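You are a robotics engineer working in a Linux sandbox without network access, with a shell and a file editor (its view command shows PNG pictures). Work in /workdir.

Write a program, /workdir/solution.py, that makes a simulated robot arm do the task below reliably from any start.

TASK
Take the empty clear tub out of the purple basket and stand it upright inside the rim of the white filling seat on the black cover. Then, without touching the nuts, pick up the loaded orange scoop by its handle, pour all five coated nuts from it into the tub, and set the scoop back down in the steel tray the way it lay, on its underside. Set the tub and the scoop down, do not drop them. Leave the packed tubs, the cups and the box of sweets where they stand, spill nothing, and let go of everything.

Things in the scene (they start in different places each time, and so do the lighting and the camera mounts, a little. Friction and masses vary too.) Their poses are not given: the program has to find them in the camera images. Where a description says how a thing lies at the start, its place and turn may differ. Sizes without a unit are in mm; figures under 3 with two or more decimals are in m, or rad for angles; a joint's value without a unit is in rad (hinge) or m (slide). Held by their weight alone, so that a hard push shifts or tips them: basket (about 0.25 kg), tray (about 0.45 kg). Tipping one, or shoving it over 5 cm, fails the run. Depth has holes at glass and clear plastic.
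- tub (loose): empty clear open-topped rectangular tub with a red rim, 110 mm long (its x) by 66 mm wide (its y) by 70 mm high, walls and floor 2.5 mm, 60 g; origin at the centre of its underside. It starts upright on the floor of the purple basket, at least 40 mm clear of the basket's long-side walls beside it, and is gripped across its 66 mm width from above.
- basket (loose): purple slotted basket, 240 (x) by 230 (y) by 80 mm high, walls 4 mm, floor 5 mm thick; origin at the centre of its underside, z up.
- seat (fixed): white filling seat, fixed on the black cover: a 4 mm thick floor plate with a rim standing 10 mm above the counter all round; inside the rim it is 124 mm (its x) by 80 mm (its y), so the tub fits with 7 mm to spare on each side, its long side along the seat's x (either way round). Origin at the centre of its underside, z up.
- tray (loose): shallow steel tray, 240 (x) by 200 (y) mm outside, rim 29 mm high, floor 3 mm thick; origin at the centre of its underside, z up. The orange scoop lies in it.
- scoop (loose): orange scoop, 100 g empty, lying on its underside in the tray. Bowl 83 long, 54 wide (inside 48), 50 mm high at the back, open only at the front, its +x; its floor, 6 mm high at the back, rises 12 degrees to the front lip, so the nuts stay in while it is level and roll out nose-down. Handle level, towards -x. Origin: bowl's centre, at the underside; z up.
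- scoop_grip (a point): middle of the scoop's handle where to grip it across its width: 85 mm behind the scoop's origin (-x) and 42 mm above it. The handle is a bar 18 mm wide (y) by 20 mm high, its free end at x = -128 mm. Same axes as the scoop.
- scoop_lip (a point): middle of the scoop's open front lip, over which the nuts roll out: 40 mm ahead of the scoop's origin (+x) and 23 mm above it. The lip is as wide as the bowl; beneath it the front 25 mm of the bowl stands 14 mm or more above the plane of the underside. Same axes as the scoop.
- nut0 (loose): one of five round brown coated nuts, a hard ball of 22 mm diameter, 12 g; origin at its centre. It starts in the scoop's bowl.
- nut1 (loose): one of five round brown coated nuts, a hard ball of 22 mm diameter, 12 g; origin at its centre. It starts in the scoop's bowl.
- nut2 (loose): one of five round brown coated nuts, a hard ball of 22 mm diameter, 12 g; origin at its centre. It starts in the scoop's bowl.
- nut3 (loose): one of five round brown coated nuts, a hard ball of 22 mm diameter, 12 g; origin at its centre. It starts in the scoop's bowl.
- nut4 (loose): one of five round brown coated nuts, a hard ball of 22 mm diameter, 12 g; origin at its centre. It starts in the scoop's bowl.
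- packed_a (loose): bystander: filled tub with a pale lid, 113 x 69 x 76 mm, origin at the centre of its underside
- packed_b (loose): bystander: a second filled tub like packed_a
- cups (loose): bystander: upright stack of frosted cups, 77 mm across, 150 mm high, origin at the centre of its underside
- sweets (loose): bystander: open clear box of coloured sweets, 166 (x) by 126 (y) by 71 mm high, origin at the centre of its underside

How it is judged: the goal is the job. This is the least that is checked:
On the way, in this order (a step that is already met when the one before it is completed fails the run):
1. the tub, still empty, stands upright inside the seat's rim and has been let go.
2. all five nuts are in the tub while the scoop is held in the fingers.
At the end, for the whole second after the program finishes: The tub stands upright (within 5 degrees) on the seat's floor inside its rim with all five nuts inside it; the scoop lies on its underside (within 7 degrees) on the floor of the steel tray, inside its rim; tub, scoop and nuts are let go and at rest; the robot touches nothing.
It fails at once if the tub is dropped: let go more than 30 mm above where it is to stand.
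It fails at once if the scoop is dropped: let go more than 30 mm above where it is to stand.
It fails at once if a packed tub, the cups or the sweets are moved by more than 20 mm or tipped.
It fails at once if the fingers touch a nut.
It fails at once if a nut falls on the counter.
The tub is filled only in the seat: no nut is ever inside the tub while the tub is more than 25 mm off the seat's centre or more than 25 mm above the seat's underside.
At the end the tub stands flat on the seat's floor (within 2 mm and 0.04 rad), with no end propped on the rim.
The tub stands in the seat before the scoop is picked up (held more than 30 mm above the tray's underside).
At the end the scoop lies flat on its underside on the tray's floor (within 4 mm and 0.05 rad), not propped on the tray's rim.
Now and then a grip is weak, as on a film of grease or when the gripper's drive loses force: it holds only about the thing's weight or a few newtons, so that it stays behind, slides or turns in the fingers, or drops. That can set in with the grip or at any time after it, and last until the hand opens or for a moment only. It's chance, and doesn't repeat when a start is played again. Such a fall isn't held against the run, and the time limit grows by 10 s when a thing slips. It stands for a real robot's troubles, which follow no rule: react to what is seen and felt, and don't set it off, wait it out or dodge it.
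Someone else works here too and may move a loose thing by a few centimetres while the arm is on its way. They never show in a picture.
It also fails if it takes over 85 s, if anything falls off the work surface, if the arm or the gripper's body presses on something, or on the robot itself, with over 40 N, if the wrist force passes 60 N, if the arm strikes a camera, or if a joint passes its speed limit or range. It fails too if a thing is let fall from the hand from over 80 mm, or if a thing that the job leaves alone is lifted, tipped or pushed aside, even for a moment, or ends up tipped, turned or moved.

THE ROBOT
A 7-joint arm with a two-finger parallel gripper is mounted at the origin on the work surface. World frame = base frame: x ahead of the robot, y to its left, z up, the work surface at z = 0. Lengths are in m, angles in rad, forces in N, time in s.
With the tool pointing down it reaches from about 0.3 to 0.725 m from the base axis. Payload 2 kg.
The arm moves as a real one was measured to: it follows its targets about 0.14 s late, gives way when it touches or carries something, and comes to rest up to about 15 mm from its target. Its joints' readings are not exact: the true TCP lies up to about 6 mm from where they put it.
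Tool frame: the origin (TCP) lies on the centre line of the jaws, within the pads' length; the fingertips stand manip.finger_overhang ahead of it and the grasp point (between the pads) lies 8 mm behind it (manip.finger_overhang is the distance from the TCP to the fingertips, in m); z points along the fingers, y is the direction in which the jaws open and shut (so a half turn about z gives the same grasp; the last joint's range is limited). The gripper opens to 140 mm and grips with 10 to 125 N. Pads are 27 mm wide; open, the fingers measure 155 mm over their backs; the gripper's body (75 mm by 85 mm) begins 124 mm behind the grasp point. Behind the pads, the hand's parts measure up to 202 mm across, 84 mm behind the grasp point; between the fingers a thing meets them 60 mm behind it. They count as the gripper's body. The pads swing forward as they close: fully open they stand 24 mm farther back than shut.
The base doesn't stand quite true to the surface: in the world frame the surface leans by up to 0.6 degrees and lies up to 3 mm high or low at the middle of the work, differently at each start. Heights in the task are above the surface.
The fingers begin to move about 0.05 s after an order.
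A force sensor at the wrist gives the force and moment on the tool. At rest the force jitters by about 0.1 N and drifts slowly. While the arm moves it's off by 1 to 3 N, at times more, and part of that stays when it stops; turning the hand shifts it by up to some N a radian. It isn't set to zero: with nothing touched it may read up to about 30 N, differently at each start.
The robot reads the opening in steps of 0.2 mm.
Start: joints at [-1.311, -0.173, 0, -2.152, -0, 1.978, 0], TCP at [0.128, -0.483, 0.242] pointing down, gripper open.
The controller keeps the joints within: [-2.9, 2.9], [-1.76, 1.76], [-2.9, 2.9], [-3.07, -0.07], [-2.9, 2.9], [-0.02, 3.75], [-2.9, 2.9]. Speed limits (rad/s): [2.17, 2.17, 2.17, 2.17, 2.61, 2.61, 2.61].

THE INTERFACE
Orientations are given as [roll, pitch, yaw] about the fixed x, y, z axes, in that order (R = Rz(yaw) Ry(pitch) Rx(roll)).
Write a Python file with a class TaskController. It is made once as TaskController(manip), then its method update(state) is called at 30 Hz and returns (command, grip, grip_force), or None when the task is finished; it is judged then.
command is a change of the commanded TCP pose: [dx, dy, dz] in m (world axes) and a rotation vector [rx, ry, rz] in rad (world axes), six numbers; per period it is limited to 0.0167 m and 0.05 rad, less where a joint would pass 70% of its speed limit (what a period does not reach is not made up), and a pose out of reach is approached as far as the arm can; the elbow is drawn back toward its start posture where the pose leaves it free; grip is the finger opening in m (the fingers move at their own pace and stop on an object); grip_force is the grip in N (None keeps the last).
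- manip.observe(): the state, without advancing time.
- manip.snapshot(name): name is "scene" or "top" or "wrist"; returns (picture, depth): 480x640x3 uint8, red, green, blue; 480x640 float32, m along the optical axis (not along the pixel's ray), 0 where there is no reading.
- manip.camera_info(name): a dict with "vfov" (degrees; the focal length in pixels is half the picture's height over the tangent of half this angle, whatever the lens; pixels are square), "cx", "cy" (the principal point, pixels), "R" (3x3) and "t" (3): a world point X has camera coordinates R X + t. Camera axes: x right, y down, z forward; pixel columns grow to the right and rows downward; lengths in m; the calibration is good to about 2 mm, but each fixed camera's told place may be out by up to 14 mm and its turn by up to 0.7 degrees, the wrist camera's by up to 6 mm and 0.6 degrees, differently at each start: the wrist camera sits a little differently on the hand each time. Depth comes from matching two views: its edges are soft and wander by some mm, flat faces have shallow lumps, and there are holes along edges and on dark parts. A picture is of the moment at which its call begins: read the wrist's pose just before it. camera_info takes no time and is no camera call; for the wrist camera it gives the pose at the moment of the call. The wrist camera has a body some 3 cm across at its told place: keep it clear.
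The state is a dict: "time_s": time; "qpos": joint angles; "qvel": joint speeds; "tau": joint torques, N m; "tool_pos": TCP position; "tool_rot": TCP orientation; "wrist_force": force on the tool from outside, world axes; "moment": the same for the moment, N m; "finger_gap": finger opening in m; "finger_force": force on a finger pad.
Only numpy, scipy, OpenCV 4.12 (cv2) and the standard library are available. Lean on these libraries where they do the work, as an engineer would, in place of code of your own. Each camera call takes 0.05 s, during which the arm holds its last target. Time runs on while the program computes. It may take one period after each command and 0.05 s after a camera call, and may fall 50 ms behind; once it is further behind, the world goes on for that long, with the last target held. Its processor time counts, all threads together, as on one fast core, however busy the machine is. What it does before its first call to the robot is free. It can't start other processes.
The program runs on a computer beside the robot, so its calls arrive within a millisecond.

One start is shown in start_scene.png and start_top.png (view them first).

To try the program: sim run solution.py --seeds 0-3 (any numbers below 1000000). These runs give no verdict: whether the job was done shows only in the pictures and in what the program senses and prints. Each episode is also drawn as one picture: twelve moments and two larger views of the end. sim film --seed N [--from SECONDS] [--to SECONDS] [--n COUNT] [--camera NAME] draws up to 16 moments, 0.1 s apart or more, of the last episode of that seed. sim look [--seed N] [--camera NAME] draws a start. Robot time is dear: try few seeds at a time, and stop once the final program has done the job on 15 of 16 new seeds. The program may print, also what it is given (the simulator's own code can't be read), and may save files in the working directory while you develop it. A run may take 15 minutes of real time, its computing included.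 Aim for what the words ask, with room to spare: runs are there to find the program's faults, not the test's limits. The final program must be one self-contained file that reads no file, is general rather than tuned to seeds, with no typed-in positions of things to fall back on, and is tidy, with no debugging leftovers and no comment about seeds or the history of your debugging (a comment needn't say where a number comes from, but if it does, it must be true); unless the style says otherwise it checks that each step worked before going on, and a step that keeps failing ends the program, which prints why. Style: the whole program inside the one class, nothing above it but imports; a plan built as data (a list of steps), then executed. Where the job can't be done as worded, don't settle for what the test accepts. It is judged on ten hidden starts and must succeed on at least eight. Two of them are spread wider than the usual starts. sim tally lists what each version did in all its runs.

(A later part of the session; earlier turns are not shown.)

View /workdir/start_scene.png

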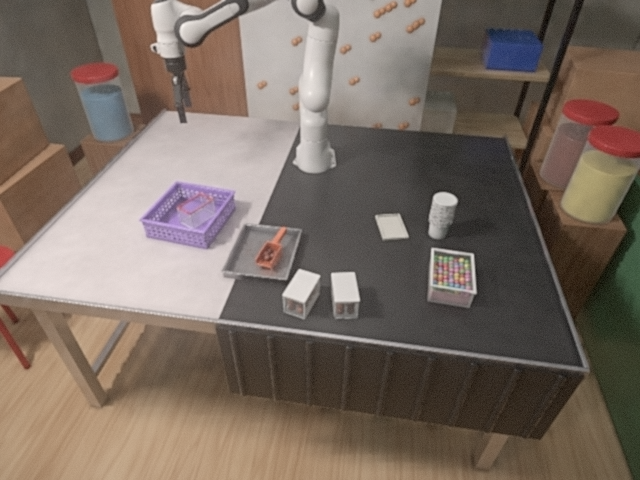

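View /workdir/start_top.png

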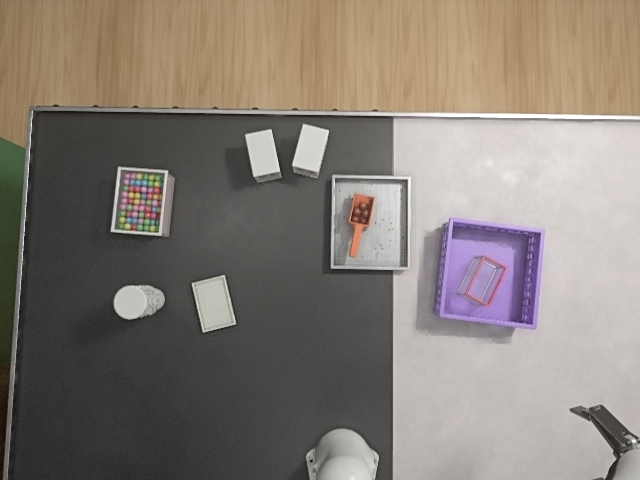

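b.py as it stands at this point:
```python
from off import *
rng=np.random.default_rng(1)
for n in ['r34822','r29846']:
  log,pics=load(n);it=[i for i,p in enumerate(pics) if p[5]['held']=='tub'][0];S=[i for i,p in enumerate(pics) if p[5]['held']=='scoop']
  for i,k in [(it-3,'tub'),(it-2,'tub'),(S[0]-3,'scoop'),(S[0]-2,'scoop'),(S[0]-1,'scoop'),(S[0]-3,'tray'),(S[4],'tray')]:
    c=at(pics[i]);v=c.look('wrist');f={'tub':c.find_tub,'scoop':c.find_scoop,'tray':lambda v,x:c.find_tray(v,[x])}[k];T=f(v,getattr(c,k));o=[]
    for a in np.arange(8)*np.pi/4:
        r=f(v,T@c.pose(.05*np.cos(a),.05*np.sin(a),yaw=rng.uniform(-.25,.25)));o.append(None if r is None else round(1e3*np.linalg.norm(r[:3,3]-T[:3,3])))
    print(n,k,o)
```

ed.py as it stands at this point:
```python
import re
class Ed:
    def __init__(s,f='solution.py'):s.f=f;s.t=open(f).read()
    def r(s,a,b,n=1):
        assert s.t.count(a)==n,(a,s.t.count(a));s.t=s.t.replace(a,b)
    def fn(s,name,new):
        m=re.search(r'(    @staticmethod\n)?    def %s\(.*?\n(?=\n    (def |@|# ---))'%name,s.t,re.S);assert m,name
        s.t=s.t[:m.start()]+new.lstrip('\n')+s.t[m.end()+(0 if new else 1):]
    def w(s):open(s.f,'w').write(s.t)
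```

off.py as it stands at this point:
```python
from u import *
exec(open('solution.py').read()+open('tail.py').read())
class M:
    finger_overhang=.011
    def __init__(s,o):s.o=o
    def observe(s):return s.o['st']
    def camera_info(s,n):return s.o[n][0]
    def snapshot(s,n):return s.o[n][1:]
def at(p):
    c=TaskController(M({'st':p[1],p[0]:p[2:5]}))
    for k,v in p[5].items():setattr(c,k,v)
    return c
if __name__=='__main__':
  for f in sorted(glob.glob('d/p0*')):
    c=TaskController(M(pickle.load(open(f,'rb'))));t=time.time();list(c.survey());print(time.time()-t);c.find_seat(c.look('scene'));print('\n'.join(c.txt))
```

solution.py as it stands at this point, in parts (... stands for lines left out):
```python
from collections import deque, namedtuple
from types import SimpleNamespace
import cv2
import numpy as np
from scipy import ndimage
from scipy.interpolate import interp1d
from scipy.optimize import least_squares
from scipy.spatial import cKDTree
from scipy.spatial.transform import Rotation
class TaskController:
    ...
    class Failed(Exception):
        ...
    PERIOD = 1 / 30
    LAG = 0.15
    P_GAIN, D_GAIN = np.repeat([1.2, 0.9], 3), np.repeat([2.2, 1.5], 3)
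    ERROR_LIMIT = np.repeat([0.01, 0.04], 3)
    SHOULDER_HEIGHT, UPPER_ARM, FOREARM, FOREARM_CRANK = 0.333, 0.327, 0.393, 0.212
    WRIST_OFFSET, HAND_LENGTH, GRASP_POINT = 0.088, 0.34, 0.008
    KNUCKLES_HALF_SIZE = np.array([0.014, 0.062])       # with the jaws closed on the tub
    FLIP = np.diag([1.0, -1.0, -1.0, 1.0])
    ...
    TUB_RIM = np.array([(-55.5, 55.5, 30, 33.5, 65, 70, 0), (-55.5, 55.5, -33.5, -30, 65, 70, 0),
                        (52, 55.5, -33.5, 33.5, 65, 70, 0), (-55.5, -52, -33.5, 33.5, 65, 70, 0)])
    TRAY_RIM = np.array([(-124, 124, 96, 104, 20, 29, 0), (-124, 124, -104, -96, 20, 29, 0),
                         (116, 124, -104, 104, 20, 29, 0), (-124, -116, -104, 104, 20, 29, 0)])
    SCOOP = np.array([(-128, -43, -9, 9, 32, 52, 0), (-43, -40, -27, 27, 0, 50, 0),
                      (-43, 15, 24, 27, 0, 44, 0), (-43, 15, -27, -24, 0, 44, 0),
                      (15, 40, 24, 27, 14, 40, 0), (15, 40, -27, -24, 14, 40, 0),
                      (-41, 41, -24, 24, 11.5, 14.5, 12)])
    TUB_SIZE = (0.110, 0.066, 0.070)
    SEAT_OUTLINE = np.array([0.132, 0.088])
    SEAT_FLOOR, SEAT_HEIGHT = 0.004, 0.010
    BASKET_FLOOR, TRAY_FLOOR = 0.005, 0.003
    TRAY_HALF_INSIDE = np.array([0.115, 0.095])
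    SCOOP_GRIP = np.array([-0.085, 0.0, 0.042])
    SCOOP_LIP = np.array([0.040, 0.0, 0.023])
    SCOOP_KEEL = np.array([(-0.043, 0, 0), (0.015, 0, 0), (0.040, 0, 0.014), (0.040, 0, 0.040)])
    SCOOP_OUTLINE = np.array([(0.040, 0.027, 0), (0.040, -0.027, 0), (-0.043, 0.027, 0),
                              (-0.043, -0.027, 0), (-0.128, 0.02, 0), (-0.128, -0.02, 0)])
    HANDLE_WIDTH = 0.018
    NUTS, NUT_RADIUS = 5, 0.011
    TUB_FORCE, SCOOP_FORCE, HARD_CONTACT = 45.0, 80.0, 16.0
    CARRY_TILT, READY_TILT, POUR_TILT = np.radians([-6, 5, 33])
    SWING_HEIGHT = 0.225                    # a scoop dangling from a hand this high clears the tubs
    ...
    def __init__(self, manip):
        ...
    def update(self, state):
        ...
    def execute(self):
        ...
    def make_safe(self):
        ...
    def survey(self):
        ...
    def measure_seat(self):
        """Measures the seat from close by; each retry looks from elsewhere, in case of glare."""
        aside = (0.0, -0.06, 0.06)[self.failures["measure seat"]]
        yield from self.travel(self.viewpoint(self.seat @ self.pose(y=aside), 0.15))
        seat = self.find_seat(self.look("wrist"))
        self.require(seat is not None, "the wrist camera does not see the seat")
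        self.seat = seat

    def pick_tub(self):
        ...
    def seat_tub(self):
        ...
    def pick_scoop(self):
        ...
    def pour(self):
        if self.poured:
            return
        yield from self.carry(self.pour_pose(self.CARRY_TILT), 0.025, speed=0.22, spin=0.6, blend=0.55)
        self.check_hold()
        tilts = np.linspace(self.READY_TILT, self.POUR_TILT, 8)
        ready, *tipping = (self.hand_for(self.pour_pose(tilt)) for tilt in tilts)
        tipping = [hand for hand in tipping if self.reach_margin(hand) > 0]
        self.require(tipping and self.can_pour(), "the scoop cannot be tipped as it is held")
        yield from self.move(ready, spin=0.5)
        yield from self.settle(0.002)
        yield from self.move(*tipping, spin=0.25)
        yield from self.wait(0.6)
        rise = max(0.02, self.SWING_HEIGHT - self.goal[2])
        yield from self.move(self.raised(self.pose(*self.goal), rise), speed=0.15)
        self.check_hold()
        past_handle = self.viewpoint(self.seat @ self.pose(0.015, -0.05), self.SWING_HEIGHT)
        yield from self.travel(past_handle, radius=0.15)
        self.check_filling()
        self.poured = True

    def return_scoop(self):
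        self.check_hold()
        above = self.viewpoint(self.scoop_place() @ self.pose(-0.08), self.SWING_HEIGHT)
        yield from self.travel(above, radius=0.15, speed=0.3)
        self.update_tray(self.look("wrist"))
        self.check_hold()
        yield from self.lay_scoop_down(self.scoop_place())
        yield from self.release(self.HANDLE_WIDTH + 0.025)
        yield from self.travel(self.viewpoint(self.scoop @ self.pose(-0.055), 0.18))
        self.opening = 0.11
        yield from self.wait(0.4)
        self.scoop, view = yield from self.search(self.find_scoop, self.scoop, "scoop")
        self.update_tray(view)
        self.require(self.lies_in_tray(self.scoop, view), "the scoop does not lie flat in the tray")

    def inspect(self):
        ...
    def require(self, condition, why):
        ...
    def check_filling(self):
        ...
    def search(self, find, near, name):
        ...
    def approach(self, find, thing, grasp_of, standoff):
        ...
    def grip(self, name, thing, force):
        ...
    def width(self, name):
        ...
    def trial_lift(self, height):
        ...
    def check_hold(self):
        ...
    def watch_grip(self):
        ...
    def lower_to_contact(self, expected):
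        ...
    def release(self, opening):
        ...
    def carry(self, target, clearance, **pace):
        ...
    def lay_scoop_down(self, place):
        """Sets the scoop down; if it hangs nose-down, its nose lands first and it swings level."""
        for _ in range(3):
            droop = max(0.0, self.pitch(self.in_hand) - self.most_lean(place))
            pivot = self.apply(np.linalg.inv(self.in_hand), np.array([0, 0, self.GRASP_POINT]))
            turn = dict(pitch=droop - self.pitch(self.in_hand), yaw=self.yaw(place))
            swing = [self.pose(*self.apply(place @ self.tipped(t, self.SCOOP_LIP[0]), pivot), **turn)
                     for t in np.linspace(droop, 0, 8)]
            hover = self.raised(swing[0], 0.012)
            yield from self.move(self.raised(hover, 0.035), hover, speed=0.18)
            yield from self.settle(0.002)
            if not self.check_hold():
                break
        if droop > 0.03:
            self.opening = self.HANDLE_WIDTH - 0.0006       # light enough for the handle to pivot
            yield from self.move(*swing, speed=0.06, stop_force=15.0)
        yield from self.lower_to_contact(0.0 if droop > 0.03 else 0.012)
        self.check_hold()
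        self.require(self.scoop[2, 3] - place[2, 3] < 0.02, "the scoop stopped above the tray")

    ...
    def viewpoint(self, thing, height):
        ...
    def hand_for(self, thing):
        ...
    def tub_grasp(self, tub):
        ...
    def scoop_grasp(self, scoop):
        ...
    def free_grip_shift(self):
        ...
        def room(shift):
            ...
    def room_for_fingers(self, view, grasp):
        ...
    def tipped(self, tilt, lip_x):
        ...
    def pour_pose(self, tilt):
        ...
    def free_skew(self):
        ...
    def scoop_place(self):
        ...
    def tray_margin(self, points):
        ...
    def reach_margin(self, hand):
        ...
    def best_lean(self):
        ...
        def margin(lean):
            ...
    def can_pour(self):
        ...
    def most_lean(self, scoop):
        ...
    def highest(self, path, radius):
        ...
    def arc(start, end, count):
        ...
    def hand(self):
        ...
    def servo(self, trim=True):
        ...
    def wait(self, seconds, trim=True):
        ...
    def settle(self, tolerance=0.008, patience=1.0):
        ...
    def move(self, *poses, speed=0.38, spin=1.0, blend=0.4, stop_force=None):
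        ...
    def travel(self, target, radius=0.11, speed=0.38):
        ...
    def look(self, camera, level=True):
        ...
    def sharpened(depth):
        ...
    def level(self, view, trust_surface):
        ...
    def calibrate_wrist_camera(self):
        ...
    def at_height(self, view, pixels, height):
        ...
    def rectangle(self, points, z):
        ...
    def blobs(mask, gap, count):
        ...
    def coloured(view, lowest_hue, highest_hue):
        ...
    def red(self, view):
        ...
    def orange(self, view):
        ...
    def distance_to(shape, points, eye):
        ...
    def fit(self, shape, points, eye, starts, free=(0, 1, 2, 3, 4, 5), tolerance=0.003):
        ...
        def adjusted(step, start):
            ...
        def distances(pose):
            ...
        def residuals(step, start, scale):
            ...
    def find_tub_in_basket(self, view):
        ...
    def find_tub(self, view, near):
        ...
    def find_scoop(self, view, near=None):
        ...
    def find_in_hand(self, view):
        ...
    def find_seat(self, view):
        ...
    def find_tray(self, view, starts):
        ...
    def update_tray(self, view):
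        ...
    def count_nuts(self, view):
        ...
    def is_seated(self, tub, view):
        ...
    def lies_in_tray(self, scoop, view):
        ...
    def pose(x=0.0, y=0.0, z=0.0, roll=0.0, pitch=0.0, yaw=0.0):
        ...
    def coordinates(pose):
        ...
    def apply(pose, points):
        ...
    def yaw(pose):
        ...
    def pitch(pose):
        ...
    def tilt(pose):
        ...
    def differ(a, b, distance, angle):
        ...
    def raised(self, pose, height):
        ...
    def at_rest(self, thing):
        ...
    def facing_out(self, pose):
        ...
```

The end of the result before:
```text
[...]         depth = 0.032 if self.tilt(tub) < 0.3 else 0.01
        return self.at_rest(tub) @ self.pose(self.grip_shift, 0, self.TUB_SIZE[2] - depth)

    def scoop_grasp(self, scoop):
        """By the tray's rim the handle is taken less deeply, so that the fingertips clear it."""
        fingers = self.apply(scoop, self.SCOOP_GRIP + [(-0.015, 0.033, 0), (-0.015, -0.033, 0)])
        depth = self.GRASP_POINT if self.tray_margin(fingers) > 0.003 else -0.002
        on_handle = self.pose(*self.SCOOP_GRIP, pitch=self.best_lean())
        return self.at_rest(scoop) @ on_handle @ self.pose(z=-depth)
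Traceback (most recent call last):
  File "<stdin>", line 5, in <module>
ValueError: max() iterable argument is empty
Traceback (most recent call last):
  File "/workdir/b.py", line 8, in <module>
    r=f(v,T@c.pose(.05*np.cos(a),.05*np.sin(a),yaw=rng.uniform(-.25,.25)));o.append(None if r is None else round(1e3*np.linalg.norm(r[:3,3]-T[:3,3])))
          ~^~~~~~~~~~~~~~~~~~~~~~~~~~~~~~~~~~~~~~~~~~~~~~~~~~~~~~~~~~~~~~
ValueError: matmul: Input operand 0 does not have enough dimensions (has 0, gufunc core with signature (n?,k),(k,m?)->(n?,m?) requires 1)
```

```bash
cd /workdir; sed -i "s/for i,k in \[.*/for i,k in [(S[5],'tray')]:/; s/'r29846'\]/'r29846','r38289']/" b.py; python3 b.py; python3 - <<'E'
from ed import *
e=Ed()
e.r("        self.seat = seat\n","        self.obstacles[:, :2] += seat[:2, 3] - self.seat[:2, 3]     # the fixed camera's error\n        self.seat = seat\n")
e.r("    def return_scoop(self):\n","    def return_scoop(self):\n        self.opening = 0.0                  # an earlier try may have eased the grip\n")
e.w()
E
sed -n 402,900p solution.py
```

```text
r34822 tray [3, 1, 2, 0, 1, 1, 2, 2]
r29846 tray [1, 2, 3, 2, 1, 1, 1, 0]
r38289 tray [1, 1, 1, 0, 1, 2, 2, 0]
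        return self.at_rest(scoop) @ on_handle @ self.pose(z=-depth)

    def free_grip_shift(self):
        """How far off its middle to hold the tub for the knuckles to miss tall things at the seat."""
        tall = self.apply(np.linalg.inv(self.seat), self.obstacles[self.obstacles[:, 2] > 0.105])

        def room(shift):
            gaps = np.maximum(np.abs(tall[:, :2] - [shift, 0]) - self.KNUCKLES_HALF_SIZE, 0)
            return np.linalg.norm(gaps, axis=1).min(initial=0.03)

        return max((0.0, -0.015, 0.015, -0.03, 0.03), key=room)

    def room_for_fingers(self, view, grasp):
        """The opening that keeps the fingers' backs off a wall beside the tub."""
        x, y, z = self.apply(np.linalg.inv(grasp), view.points[view.valid]).T
        beside = np.abs(y[(np.abs(x) < 0.02) & (np.abs(y) > 0.042) & (z > 0.02) & (z < 0.06)])
        wall = np.percentile(beside, 5) if len(beside) > 50 else np.inf
        return float(np.clip(2 * (wall - 0.012), 0.078, 0.096))

    def tipped(self, tilt, lip_x):
        """Scoop pose, nose-down by tilt, with its lip at x = lip_x and its lowest point at z = 0."""
        turn = self.pose(pitch=tilt)
        return self.pose(lip_x - self.apply(turn, self.SCOOP_LIP)[0], 0,
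                         -self.apply(turn, self.SCOOP_KEEL)[:, 2].min(), pitch=tilt)

    def pour_pose(self, tilt):
        """Scoop pose just clear of the tub's rim, with the lip over the tub's nearer half.

        The scoop lies along the tub, or a little askew if its handle would meet something tall.
        """
        tub = self.pose(*self.at_rest(self.tub)[:3, 3], yaw=self.yaw(self.seat))
        return tub @ self.pose(z=self.TUB_SIZE[2] + 0.012, yaw=self.skew) @ self.tipped(tilt, -0.016)

    def free_skew(self):
        """The least turn from the seat's axis that leaves room for the scoop's handle."""
        handle = np.linspace([-0.06, 0, 0], [-0.18, 0, 0], 7)
        for skew in np.radians([0, 15, -15, 30, -30]):
            if self.highest(self.apply(self.seat @ self.pose(yaw=skew), handle)[:, :2], 0.045) < 0.1:
                return skew
        raise self.Failed("there is no room beside the seat to pour")

    def scoop_place(self):
        """Where the scoop lay in the tray, drawn in towards the middle if that is by the rim."""
        place = self.tray @ self.pose(*self.scoop_in_tray[:2, 3], self.TRAY_FLOOR,
                                      yaw=self.yaw(self.scoop_in_tray))
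        for _ in range(30):
            outline = self.apply(place, self.SCOOP_OUTLINE)
            if self.tray_margin(outline) > 0.015:
                break
            place[:2, 3] += 0.1 * (self.tray[:2, 3] - outline[:, :2].mean(axis=0))
        return place

    def tray_margin(self, points):
        """How far the outermost of the points lies inside the tray's rim."""
        local = self.apply(np.linalg.inv(self.tray), points)[..., :2]
        return (self.TRAY_HALF_INSIDE - np.abs(local)).min()

    def reach_margin(self, hand):
        """How far a hand pose keeps the arm from folding up, stretching out or a straight wrist.

        The arm is taken as planar, and 1 rad of wrist bend counts as 0.2 m.
        """
        up = hand[:3, 2]
        flange = hand[:3, 3] + self.HAND_LENGTH * up
        outward = np.cross(np.cross(up, [flange[0], flange[1], 0]), up)
        outward /= np.linalg.norm(outward)
        wrist = flange - self.WRIST_OFFSET * outward - [0, 0, self.SHOULDER_HEIGHT]
        span = np.linalg.norm(wrist)
        cosine = (span ** 2 + self.FOREARM ** 2 - self.UPPER_ARM ** 2) / (2 * span * self.FOREARM)
        forearm_rise = np.arcsin(wrist[2] / span) - np.arccos(min(cosine, 1)) - self.FOREARM_CRANK
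        bend = np.pi / 2 + forearm_rise - np.arcsin(outward[2])
        return min(span - 0.21, 0.71 - span, 0.2 * (bend - 0.15))

    def best_lean(self):
        """The least pitch of the hand on the handle that keeps pick-up and pour well in reach."""
        if self.tilt(self.scoop) > 0.2:
            return -self.pitch(self.scoop)
        poses = (self.scoop, self.pour_pose(self.CARRY_TILT), self.pour_pose(self.POUR_TILT))

        def margin(lean):
            grasp = self.pose(*self.SCOOP_GRIP, pitch=lean)
            return min(0.06, *(self.reach_margin(pose @ grasp) for pose in poses))

        return max(np.radians([0, -4, 4, -8, 8, -12, 12, -16, 16]), key=margin)

    def can_pour(self):
        level = self.hand_for(self.pour_pose(self.READY_TILT))
        return self.tilt(level) < 0.5 and self.reach_margin(level) > -0.01

    def most_lean(self, scoop):
        """How far the hand can lean back over the handle of a scoop at this pose."""
        leans = np.radians(np.arange(0, 31, 2.5))
        return max((lean for lean in leans if self.reach_margin(
            scoop @ self.pose(*self.SCOOP_GRIP, pitch=-lean)) > 0.02), default=0.0)

    def highest(self, path, radius):
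        """Height of the tallest thing that the survey saw within radius of a path's points."""
        distance, _ = cKDTree(path).query(self.obstacles[:, :2], distance_upper_bound=radius)
        heights = np.sort(self.obstacles[distance < radius, 2])
        return heights[-5] if len(heights) >= 5 else 0.0

    @staticmethod
    def arc(start, end, count):
        """Points from start to end that sweep about the robot's base."""
        radius = np.linspace(np.hypot(*start), np.hypot(*end), count)
        bearing = np.linspace(np.arctan2(start[1], start[0]), np.arctan2(end[1], end[0]), count)
        return np.c_[radius * np.cos(bearing), radius * np.sin(bearing)]

    # ------------------------------------------------------------------ motion

    def hand(self):
        return self.pose(*self.state["tool_pos"], *self.state["tool_rot"]) @ self.FLIP

    def servo(self, trim=True):
        """One command towards self.goal, with PID feedback against the arm's sag and friction.

        The integral part, the trim, works mostly at rest, and backs away from any hard contact.
        """
        self.watch_grip()
        now = self.state["time_s"]
        self.past_goals.append((now, self.goal.copy()))
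        times, goals = zip(*self.past_goals)
        due = np.array([np.interp(now - self.LAG, times, g) for g in np.transpose(goals)])
        error = np.clip(due - self.coordinates(self.hand()), -self.ERROR_LIMIT, self.ERROR_LIMIT)
        push = self.state["wrist_force"] - self.force_offset
        if np.linalg.norm(push) > self.HARD_CONTACT:
            self.trim[:3] += 0.00004 * push
        elif trim:
            self.trim += (0.15 if np.abs(due - self.goal).max() < 0.0005 else 0.03) * error
        self.trim = np.clip(self.trim, -4 * self.ERROR_LIMIT, 4 * self.ERROR_LIMIT)
        change = (error - self.error) * self.PERIOD / max(now - times[-2], self.PERIOD)
        self.error = error
        target = self.pose(*(self.goal + self.trim + self.P_GAIN * error + self.D_GAIN * change))
        shift = target[:3, 3] - self.sent[:3, 3]
        turn = Rotation.from_matrix(target[:3, :3] @ self.sent[:3, :3].T).as_rotvec()
        share = 1 / max(1, np.linalg.norm(shift) / 0.016, np.linalg.norm(turn) / 0.048)
        self.sent[:3, 3] += share * shift
        self.sent[:3, :3] = Rotation.from_rotvec(share * turn).as_matrix() @ self.sent[:3, :3]
        return share * np.r_[shift, turn]

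    def wait(self, seconds, trim=True):
        for _ in range(round(seconds / self.PERIOD)):
            yield self.servo(trim)

    def settle(self, tolerance=0.008, patience=1.0):
        """Waits until the hand stays at its goal, or for patience seconds."""
        steady = 0
        for _ in range(round(patience / self.PERIOD)):
            yield self.servo()
            there = not self.differ(self.hand(), self.pose(*self.goal), tolerance, 8 * tolerance)
            steady = steady + 1 if there else 0
            if steady >= 4:
                return

    def move(self, *poses, speed=0.38, spin=1.0, blend=0.4, stop_force=None):
        """Moves through hand poses with rounded corners; returns whether a contact stopped it."""
        knots = np.array([self.goal] + [self.coordinates(p) for p in poses])
        legs = np.diff(knots, axis=0)
        sweep = np.diff(np.arctan2(knots[:, 1], knots[:, 0]))
        turns = np.c_[np.linalg.norm(legs[:, 3:] * [1.6, 1.6, 1], axis=1),
                      np.abs(legs[:, 5] - sweep)].max(axis=1)
        durations = np.maximum(np.linalg.norm(legs[:, :3], axis=1) / speed, turns / spin)
        times = np.r_[0, np.cumsum(durations + 1e-4)]
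        ticks = np.arange(-blend / 2, times[-1] + blend / 2 + self.PERIOD, self.PERIOD)
        path = interp1d(times, knots, axis=0)(np.clip(ticks, 0, times[-1]))
        window = np.sqrt(np.hanning(2 * int(blend / 2 / self.PERIOD) + 1))
        path = ndimage.convolve1d(path, window / window.sum(), axis=0, mode="nearest")
        unloaded = np.mean(self.forces)
        for self.goal in path[1:]:
            yield self.servo()
            if stop_force and min(list(self.forces)[-3:]) - unloaded > stop_force:
                return True
        return False

    def travel(self, target, radius=0.11, speed=0.38):
        """Rises, sweeps about the base above everything on the way, and stops over the target."""
        end = self.coordinates(target)
        route = np.linspace(self.goal, end, 8)
        route[:, :2] = self.arc(self.goal[:2], end[:2], len(route))
        hanging = 0.0
        if self.held == "scoop":
            hanging = -self.apply(self.in_hand, self.SCOOP_KEEL)[:, 2].min()
        lowest = max(end[2], self.highest(route[:, :2], radius) + hanging + 0.035)
        route[:, 2] = np.maximum(route[:, 2], lowest)
        yield from self.move(*(self.pose(*knot) for knot in route), speed=speed)
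        yield from self.settle()

    # ------------------------------------------------------------------ vision

    def look(self, camera, level=True):
        """Takes a picture: colours, rays and world points, and heights above the work surface."""
        self.state = self.manip.observe()
        hand, info = self.hand(), self.manip.camera_info(camera)
        picture, depth = self.manip.snapshot(camera)
        if camera == "wrist":
            depth = self.sharpened(depth)
        focal = depth.shape[0] / 2 / np.tan(np.radians(info["vfov"]) / 2)
        lens = np.array([[focal, 0, info["cx"]], [0, focal, info["cy"]], [0, 0, 1]])
        to_world = np.transpose(info["R"])
        rows, columns = np.indices(depth.shape, dtype=np.float32)
        rays = cv2.transform(cv2.merge([columns, rows]), to_world @ np.linalg.inv(lens))
        origin = -to_world @ info["t"]
        if camera == "wrist":
            origin = origin + hand[:3, :3] @ self.camera_shift
        hue, saturation, value = cv2.split(cv2.cvtColor(picture, cv2.COLOR_RGB2HSV))
        view = SimpleNamespace(hand=hand, origin=origin, rays=rays, valid=depth > 0,
                               points=rays * depth[..., None] + origin.astype(np.float32),
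                               hue=(hue.astype(np.int16) + 90) % 180 - 90,
                               saturation=saturation, value=value)
        if camera == "wrist":
            view.local = cv2.transform(view.points, np.linalg.inv(hand)[:3])
            x, y, z = cv2.split(view.local)
            outside_jaws = np.abs(y) > self.state["finger_gap"] / 2 + (0.001 if self.held else -0.008)
            view.fingers = view.valid & (np.abs(x) < 0.025) & (z > -0.015) & (outside_jaws | (z > 0.06))
            view.valid &= ~view.fingers
        if level:
            self.level(view, trust_surface=camera != "wrist")
        return view

    @staticmethod
    def sharpened(depth):
        """Gives the pixels on a smeared depth edge the depth of its near side."""
        nearest = cv2.erode(np.where(depth > 0, depth, np.inf), np.ones((5, 5), np.uint8))
        return np.where(depth - nearest > 0.004, nearest, depth)

    def level(self, view, trust_surface):
        """Fits the work surface. A fixed camera's pose is corrected so that it lies at z = 0."""
        bare = view.valid & (view.saturation < 60) & (np.abs(view.points[..., 2]) < 0.045)
        points = view.points[::6, ::6][bare[::6, ::6]].astype(float)
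        if not trust_surface:
            local = np.abs(self.apply(np.linalg.inv(self.tray), points)[:, :2])
            points[(local < self.TRAY_HALF_INSIDE).all(axis=1), 2] -= self.TRAY_FLOOR
        self.require(len(points) > 30, "the work surface is not in sight")
        terms = np.c_[points[:, :2], np.ones(len(points))]
        plane = least_squares(lambda p: terms @ p - points[:, 2], [0, 0, np.median(points[:, 2])],
                              jac=lambda p: terms.copy(), loss="cauchy",
                              f_scale=0.004 if trust_surface else 0.001).x
        if trust_surface:
            turn = self.pose(roll=-plane[1], pitch=plane[0])
            origin = view.origin - [0, 0, plane @ [*view.origin[:2], 1]]
            correction = self.pose(*origin) @ turn @ self.pose(*-view.origin)
            view.points = cv2.transform(view.points, correction[:3])
            view.rays, view.origin, plane = cv2.transform(view.rays, turn[:3, :3]), origin, np.zeros(3)
        view.surface = self.pose(z=plane[2], roll=plane[1], pitch=-plane[0])
        view.height = cv2.transform(view.points, np.linalg.inv(view.surface)[2:3])

    def calibrate_wrist_camera(self):
        """The pads' inner faces lie evenly about the hand's centre: that fixes the sideways error."""
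        view = self.look("wrist", level=False)
        x, y, z = view.local[view.fingers].T
        pads = y[(np.abs(x) < 0.007) & (z > 0.03) & (z < 0.065)]
        if min((pads > 0).sum(), (pads < 0).sum()) > 30:
            self.camera_shift[1] -= (np.median(pads[pads > 0]) + np.median(pads[pads < 0])) / 2

    def at_height(self, view, pixels, height):
        """Where the rays of some pixels meet the plane at a height above the work surface."""
        rays, normal = view.rays[pixels], view.surface[:3, 2]
        drop = height + (view.surface[:3, 3] - view.origin) @ normal
        return view.origin + rays * (drop / (rays @ normal))[:, None]

    def rectangle(self, points, z):
        """Pose (x along the long side) and size of the smallest level rectangle round points."""
        centre, size, angle = cv2.minAreaRect(np.float32(points[:, :2] * 1000))
        yaw = np.radians(angle + (90 if size[0] < size[1] else 0))
        pose = self.pose(centre[0] / 1000, centre[1] / 1000, z, yaw=yaw)
        return self.facing_out(pose), np.sort(size)[::-1] / 1000

    @staticmethod
    def blobs(mask, gap, count):
        """The largest few groups of a mask's pixels, joined across gaps of some pixels."""
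        joined = cv2.dilate(np.uint8(mask), np.ones((gap, gap), np.uint8))
        _, labels = cv2.connectedComponents(joined)
        sizes = np.bincount(labels[mask])
        return [mask & (labels == i) for i in np.argsort(-sizes)[:count] if sizes[i] > 60]

    @staticmethod
    def coloured(view, lowest_hue, highest_hue):
        """Pixels with depth in a range of hues, without dim reflections and the dark nuts."""
        mask = view.valid & (view.hue >= lowest_hue) & (view.hue <= highest_hue)
        mask &= (view.saturation > 75) & (view.value > 50) & (view.points[..., 2] > -0.01)
        return mask & (view.value > 0.55 * np.percentile(view.value[mask], 90)) if mask.any() else mask

    def red(self, view):
        return self.coloured(view, -12, 3)

    def orange(self, view):
        return self.coloured(view, 5, 14)

    @staticmethod
    def distance_to(shape, points, eye):
        """Signed distance from points to those faces of a shape's boxes that look towards eye."""
        low, high, slope = shape[:, 0:6:2] / 1000, shape[:, 1:6:2] / 1000, np.radians(shape[:, 6:])
        half = (high - low).T[:, :, None] / 2
        x, y, z = np.vstack([eye, points]).T[:, None, :] - (low + high).T[:, :, None] / 2
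        cos, sin = np.cos(slope), np.sin(slope)
        eye, points = np.split(np.array([x * cos + z * sin, y, z * cos - x * sin]), [1], axis=2)
        beyond = np.maximum(np.abs(points) - half, 0) ** 2
        squares = (points - np.sign(eye) * half) ** 2 + (beyond.sum(axis=0) - beyond)
        distance = np.sqrt(np.where(np.abs(eye) > half, squares, 1).min(axis=(0, 1)))
        return np.where(beyond.any(axis=0).all(axis=0), distance, -distance)

    def fit(self, shape, points, eye, starts, free=(0, 1, 2, 3, 4, 5), tolerance=0.003):
        """Fits a shape to points seen from eye, varying the free coordinates of each start pose.

        Returns the best pose, the share of the points that lie on the shape, and those points in
        the shape's own frame.
        """
        points = np.random.default_rng(0).choice(points, min(len(points), 400), replace=False)
        axes = np.eye(6)[list(free)] * np.repeat([1, 15], 3)

        def adjusted(step, start):
            centre = self.apply(np.linalg.inv(start), points.mean(axis=0))
            change = self.pose(*(step @ axes))
            change[:3, 3] += centre - change[:3, :3] @ centre
            return start @ change

        def distances(pose):
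            inverse = np.linalg.inv(pose)
            return self.distance_to(shape, self.apply(inverse, points), self.apply(inverse, eye))

        def residuals(step, start, scale):
            """Cauchy-weighted distances, and a weak pull towards the start."""
            gaps = distances(adjusted(step, start)) / scale
            return np.r_[np.sign(gaps) * np.sqrt(np.log1p(gaps ** 2)), 0.05 * step / scale]

        results = []
        for start in starts:
            step = np.zeros(len(free))
            for scale in (3 * tolerance, tolerance / 2):
                result = least_squares(residuals, step, args=(start, scale), x_scale=0.01,
                                       ftol=1e-3, max_nfev=20)
                step = result.x
            results.append((result.cost, adjusted(step, start)))
        pose = min(results, key=lambda entry: entry[0])[1]
        on_shape = np.abs(distances(pose)) < tolerance
        return pose, on_shape.mean(), self.apply(np.linalg.inv(pose), points[on_shape])

    def find_tub_in_basket(self, view):
        purple = (view.hue > -62) & (view.hue < -35) & (view.saturation > 50)
        baskets = self.blobs(purple & view.valid & (view.height > -0.02), 5, 1)
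        self.require(baskets, "no purple basket in sight")
        hull = cv2.convexHull(cv2.findNonZero(np.uint8(baskets[0])))
        inside = cv2.erode(cv2.fillConvexPoly(np.zeros(purple.shape, np.uint8), hull, 1), np.ones((11, 11)))
        reddish = (inside > 0) & (view.hue > -28) & (view.hue < 5) & (view.saturation > 50)
        self.require(reddish.sum() > 20, "no red rim in the basket")
        points = self.at_height(view, reddish, self.BASKET_FLOOR + self.TUB_SIZE[2])
        starts = [self.pose(*np.median(points[:, :2], axis=0), self.BASKET_FLOOR, yaw=yaw)
                  for yaw in np.radians([0, 45, 90, 135])]
        return self.facing_out(self.fit(self.TUB_RIM, points, view.origin, starts, free=(0, 1, 5))[0])

    def find_tub(self, view, near):
        """The tub's pose from its red rim, turned the same way round as near; None if unseen."""
        for blob in self.blobs(self.red(view), 61, 3):
            points = view.points[blob].astype(float)
            axes = np.linalg.eigh(np.cov(points.T))[1]
            along, up = axes[:, 2], axes[:, 0] * np.copysign(1, axes[2, 0])
            rim = self.pose(*points.mean(axis=0))
            rim[:3, :3] = np.c_[along, np.cross(up, along), up]
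            starts = [near, rim @ self.pose(z=-self.TUB_SIZE[2])]
            tub, share, seen = self.fit(self.TUB_RIM, points, view.origin, starts)
            if share > 0.6 and (np.ptp(seen[:, :2], axis=0) > (0.08, 0.055)).all():
                return tub if tub[:3, 0] @ near[:3, 0] > 0 else tub @ self.pose(yaw=np.pi)
        return None

    def find_scoop(self, view, near=None):
        """The scoop's pose from its orange parts; None if unseen."""
        for blob in self.blobs(self.orange(view) & (view.height > 0.01), 3 if near is None else 25, 3):
            points = view.points[blob].astype(float)
            middle, size = self.rectangle(points, np.percentile(points[:, 2], 80) - 0.05)
            if size[0] < 0.09:
                continue
            starts = [middle @ self.pose(yaw=yaw) @ self.pose(0.044) for yaw in (0, np.pi)]
            if near is None:
                scoop, share, seen = self.fit(self.SCOOP, points, view.origin, starts, (0, 1, 2, 5), 0.008)
            else:
                starts.append(self.pose(*near[:3, 3], yaw=self.yaw(near)))
                scoop, share, seen = self.fit(self.SCOOP, points, view.origin, starts, (0, 1, 2, 5))
                tilted = self.fit(self.SCOOP, points, view.origin, [scoop, near])
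                if tilted[1] > share + 0.07:
                    scoop, share, seen = tilted
            if share > (0.35 if near is None else 0.5) and np.ptp(seen[:, 0]) > 0.09:
                return scoop
        return None

    def find_in_hand(self, view):
        """The held thing's pose in the hand, where it can only slide or turn between the pads."""
        x, y, z = cv2.split(view.local)
        if self.held == "tub":
            shape, mask = self.TUB_RIM, self.red(view) & (np.abs(y) < 0.04) & (np.hypot(x, z) < 0.1)
        else:
            shape, mask = self.SCOOP, self.orange(view) & (np.abs(y) < 0.03) & (np.hypot(x, z) < 0.06)
        mask = cv2.erode(np.uint8(mask), np.ones((3, 3), np.uint8)) > 0
        if mask.sum() < 150:
            return None
        points, eye = view.local[mask].astype(float), self.apply(np.linalg.inv(view.hand), view.origin)
        pose, share, _ = self.fit(shape, points, eye, [self.in_hand], free=(0, 2, 4))
        if share < 0.75:
            from_pads = self.raised(self.in_hand, -self.GRASP_POINT)
            starts = [self.pose(z=self.GRASP_POINT, pitch=turn) @ from_pads
                      for turn in np.radians([-60, -30, 0, 25, 50, 75])]
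            pose, share, _ = self.fit(shape, points, eye, starts, free=(0, 2, 4))
        return pose if share > 0.5 else None

    def find_seat(self, view):
        """The low bright patch that best matches the seat's outline, over a sweep of thresholds."""
        low = ndimage.binary_closing(view.valid & (np.abs(view.height) < 0.025))
        best, least = None, 0.02
        for threshold in range(70, 250, 12):
            bright = np.uint8(low & (view.value > threshold))
            for contour in cv2.findContours(bright, cv2.RETR_EXTERNAL, cv2.CHAIN_APPROX_NONE)[0]:
                if len(contour) < 60 or cv2.contourArea(contour) < 300:
                    continue
                outline = self.at_height(view, (contour[:, 0, 1], contour[:, 0, 0]), self.SEAT_HEIGHT)
                seat, size = self.rectangle(outline, outline[:, 2].mean() - self.SEAT_HEIGHT)
                filled = cv2.contourArea(np.float32(outline[:, :2])) / size.prod()
                mismatch = np.abs(size - self.SEAT_OUTLINE).sum() + 0.08 * (1 - filled)
                if mismatch < least:
                    best, least = seat, mismatch
        return best

    def find_tray(self, view, starts):
        """The tray's pose from the grey ridge of its rim; None if unseen."""
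        height = np.where(view.valid, view.height, 0)
        ridge = (height > 0.016) & (cv2.dilate(height, np.ones((9, 9))) < 0.038) & (view.saturation < 60)
        points = view.points[ridge].astype(float)
        points = points[np.linalg.norm(points[:, :2] - starts[0][:2, 3], axis=1) < 0.23]
        if len(points) < 100:
            return None
        z = self.apply(view.surface, np.r_[starts[0][:2, 3], 0])[2]
        starts = [self.pose(*start[:2, 3], z, yaw=self.yaw(start)) for start in starts]
        tray, share, seen = self.fit(self.TRAY_RIM, points, view.origin, starts, (0, 1, 5), 0.008)
        return tray if share > 0.45 and np.ptp(seen[:, :2], axis=0).min() > 0.08 else None

    def update_tray(self, view):
        tray = self.find_tray(view, [self.tray])
        if tray is not None:
            self.tray = tray

    def count_nuts(self, view):
        """Counts the nut-sized discs that it takes to cover the brown on the tub's floor."""
        brown = (view.hue >= 2) & (view.hue <= 14) & (view.saturation > 45) & ~view.fingers
        brown &= ~view.valid | (view.height < 0.055)
        points = self.at_height(view, brown, self.SEAT_FLOOR + 0.0025 + self.NUT_RADIUS)
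        x, y, _ = 1000 * self.apply(np.linalg.inv(self.at_rest(self.tub)), points).T
        floor = np.float32(np.histogram2d(x, y, (np.arange(-60, 61), np.arange(-38, 39)))[0] > 0)
        radius = round(1000 * self.NUT_RADIUS)
        disc = np.float32(cv2.getStructuringElement(cv2.MORPH_ELLIPSE, (2 * radius + 1,) * 2))
        count = 0
        while True:
            cover = cv2.filter2D(floor, -1, disc / disc.sum(), borderType=cv2.BORDER_CONSTANT)
            _, most, _, centre = cv2.minMaxLoc(cover)
            if most < 0.35:
                return count
            cv2.circle(floor, centre, radius, 0, -1)
            count += 1

    def is_seated(self, tub, view):
        offset = np.abs((np.linalg.inv(self.seat) @ self.at_rest(tub))[:2, 3])
        on_surface = np.linalg.inv(view.surface) @ tub
        return (offset.max() < 0.011 and self.tilt(on_surface) < 0.04
                and abs(on_surface[2, 3] - self.SEAT_FLOOR) < 0.004)

    def lies_in_tray(self, scoop, view):
        on_surface = np.linalg.inv(view.surface) @ scoop
        return (self.tray_margin(self.apply(scoop, self.SCOOP_OUTLINE[:4])) > -0.004
                and self.tilt(on_surface) < 0.08 and abs(on_surface[2, 3] - self.TRAY_FLOOR) < 0.005)

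    # ------------------------------------------------------------------ geometry

    @staticmethod
    def pose(x=0.0, y=0.0, z=0.0, roll=0.0, pitch=0.0, yaw=0.0):
        matrix = np.eye(4)
        matrix[:3, :3] = Rotation.from_euler("xyz", [roll, pitch, yaw]).as_matrix()
        matrix[:3, 3] = x, y, z
        return matrix

    @staticmethod
    def coordinates(pose):
        return np.r_[pose[:3, 3], Rotation.from_matrix(pose[:3, :3]).as_euler("xyz")]

    @staticmethod
    def apply(pose, points):
        return points @ pose[:3, :3].T + pose[:3, 3]

    @staticmethod
    def yaw(pose):
        """Heading, taken from the y axis so that it holds at any pitch."""
        return np.arctan2(-pose[0, 1], pose[1, 1])

    @staticmethod
    def pitch(pose):
        return np.arctan2(-pose[2, 0], pose[2, 2])

    @staticmethod
    def tilt(pose):
        return np.arccos(np.clip(pose[2, 2], -1, 1))

    @staticmethod
    def differ(a, b, distance, angle):
```

```bash
cd /workdir; python3 - <<'E'
from ed import *
e=Ed()
e.r("self.CARRY_TILT), 0.025, speed","self.CARRY_TILT), 0.025,\n                              speed")
e.r('''            swing = [self.pose(*self.apply(place @ self.tipped(t, self.SCOOP_LIP[0]), pivot), **turn)
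                     for t in np.linspace(droop, 0, 8)]
''','''            stages = (place @ self.tipped(t, self.SCOOP_LIP[0]) for t in np.linspace(droop, 0, 8))
            swing = [self.pose(*self.apply(scoop, pivot), **turn) for scoop in stages]
''')
e.r("How far off its middle to hold the tub for the knuckles to miss tall things at the seat.","How far off centre to hold the tub for the knuckles to miss tall things by the seat.")
e.r("Scoop pose, nose-down by tilt, with its lip at x = lip_x and its lowest point at z = 0.","Scoop pose, nose-down by tilt: its lip at x = lip_x, its lowest point at z = 0.")
e.r("        return tub @ self.pose(z=self.TUB_SIZE[2] + 0.012, yaw=self.skew) @ self.tipped","        over_rim = tub @ self.pose(z=self.TUB_SIZE[2] + 0.012, yaw=self.skew)\n        return over_rim @ self.tipped")
e.r("            if self.highest(self.apply(self.seat @ self.pose(yaw=skew), handle)[:, :2], 0.045)","            path = self.apply(self.seat @ self.pose(yaw=skew), handle)[:, :2]\n            if self.highest(path, 0.045)")
e.r('''            outside_jaws = np.abs(y) > self.state["finger_gap"] / 2 + (0.001 if self.held else -0.008)
            view.fingers = view.valid & (np.abs(x) < 0.025) & (z > -0.015) & (outside_jaws | (z > 0.06))
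''','''            half_gap = self.state["finger_gap"] / 2 + (0.001 if self.held else -0.008)
            between_pads = (np.abs(y) <= half_gap) & (z <= 0.06)
            view.fingers = view.valid & (np.abs(x) < 0.025) & (z > -0.015) & ~between_pads
''')
e.r("            view.rays, view.origin, plane = cv2.transform(view.rays, turn[:3, :3]), origin, np.zeros(3)","            view.rays = cv2.transform(view.rays, turn[:3, :3])\n            view.origin, plane = origin, np.zeros(3)")
e.r("The pads' inner faces lie evenly about the hand's centre: that fixes the sideways error.","Finds the mount's sideways error from the pads, which lie evenly about the centre.")
e.r("without dim reflections and the dark nuts","without the dim ones, such as reflections")
e.r("        return mask & (view.value > 0.55 * np.percentile(view.value[mask], 90)) if mask.any() else mask","        if mask.any():\n            mask &= view.value > 0.55 * np.percentile(view.value[mask], 90)\n        return mask")
e.r("inside = cv2.erode(cv2.fillConvexPoly(np.zeros(purple.shape, np.uint8), hull, 1), np.ones((11, 11)))","basket = cv2.fillConvexPoly(np.zeros(purple.shape, np.uint8), hull, 1)\n        inside = cv2.erode(basket, np.ones((11, 11)))")
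e.r("        return self.facing_out(self.fit(self.TUB_RIM, points, view.origin, starts, free=(0, 1, 5))[0])","        tub, _, _ = self.fit(self.TUB_RIM, points, view.origin, starts, free=(0, 1, 5))\n        return self.facing_out(tub)")
e.r('''orange parts; None if unseen."""
        for blob in self.blobs(self.orange(view) & (view.height > 0.01), 3''','''orange parts, only roughly without near; None if unseen."""
        orange = self.orange(view) & (view.height > 0.01)
        for blob in self.blobs(orange, 3''')
e.r("starts, (0, 1, 2, 5), 0.008)","starts, (0, 1, 2, 5),\n                                              tolerance=0.008)")
e.r('''            shape, mask = self.TUB_RIM, self.red(view) & (np.abs(y) < 0.04) & (np.hypot(x, z) < 0.1)
        else:
            shape, mask = self.SCOOP, self.orange(view) & (np.abs(y) < 0.03) & (np.hypot(x, z) < 0.06)
''','''            shape, mask, half_width, reach = self.TUB_RIM, self.red(view), 0.04, 0.1
        else:
            shape, mask, half_width, reach = self.SCOOP, self.orange(view), 0.03, 0.06
        mask &= (np.abs(y) < half_width) & (np.hypot(x, z) < reach)
''')
e.r("points, eye = view.local[mask].astype(float), self","points = view.local[mask].astype(float)\n        eye = self")
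e.r(" < 0.038) & (view.saturation < 60)\n        points = view.points[ridge]"," < 0.038)\n        points = view.points[ridge & (view.saturation < 60)]")
e.r("        Returns the best pose, the share","        The coordinates are numbered in the order x, y, z, roll, pitch, yaw.\n        Returns the best pose, the share")
e.w()
E
awk 'length>100{print FNR": "length}' solution.py; cat > b.py <<'E'
from off import *
import re
R=[]
for s,f in re.findall(r'seed (\d+): ran.*?(d/p0\S+)',open('p0.txt').read(),re.S):
    c=TaskController(M(pickle.load(open(f,'rb'))));list(c.survey());v=c.look('top')
    L=c.apply(np.linalg.inv(c.scoop),v.points);m=(abs(L[...,0]+.085)<.03)&(abs(L[...,1])<.008)&(v.saturation>60)
    R.append([c.highest(np.linspace(c.tub[:2,3],c.seat[:2,3],30),.075),np.median(v.hue[m]),np.median(v.saturation[m]),c.camera_shift[1]*1e3])
print(np.percentile(R,[0,10,50,90,100],axis=0))
E
python3 b.py
```

```text
828: 102
881: 101
[[  0.072   8.    104.     -6.6  ]
 [  0.076   8.    113.35   -4.681]
 [  0.076   8.    127.75   -1.13 ]
 [  0.078   9.    133.3     1.758]
 [  0.147   9.    141.5     6.241]]
```

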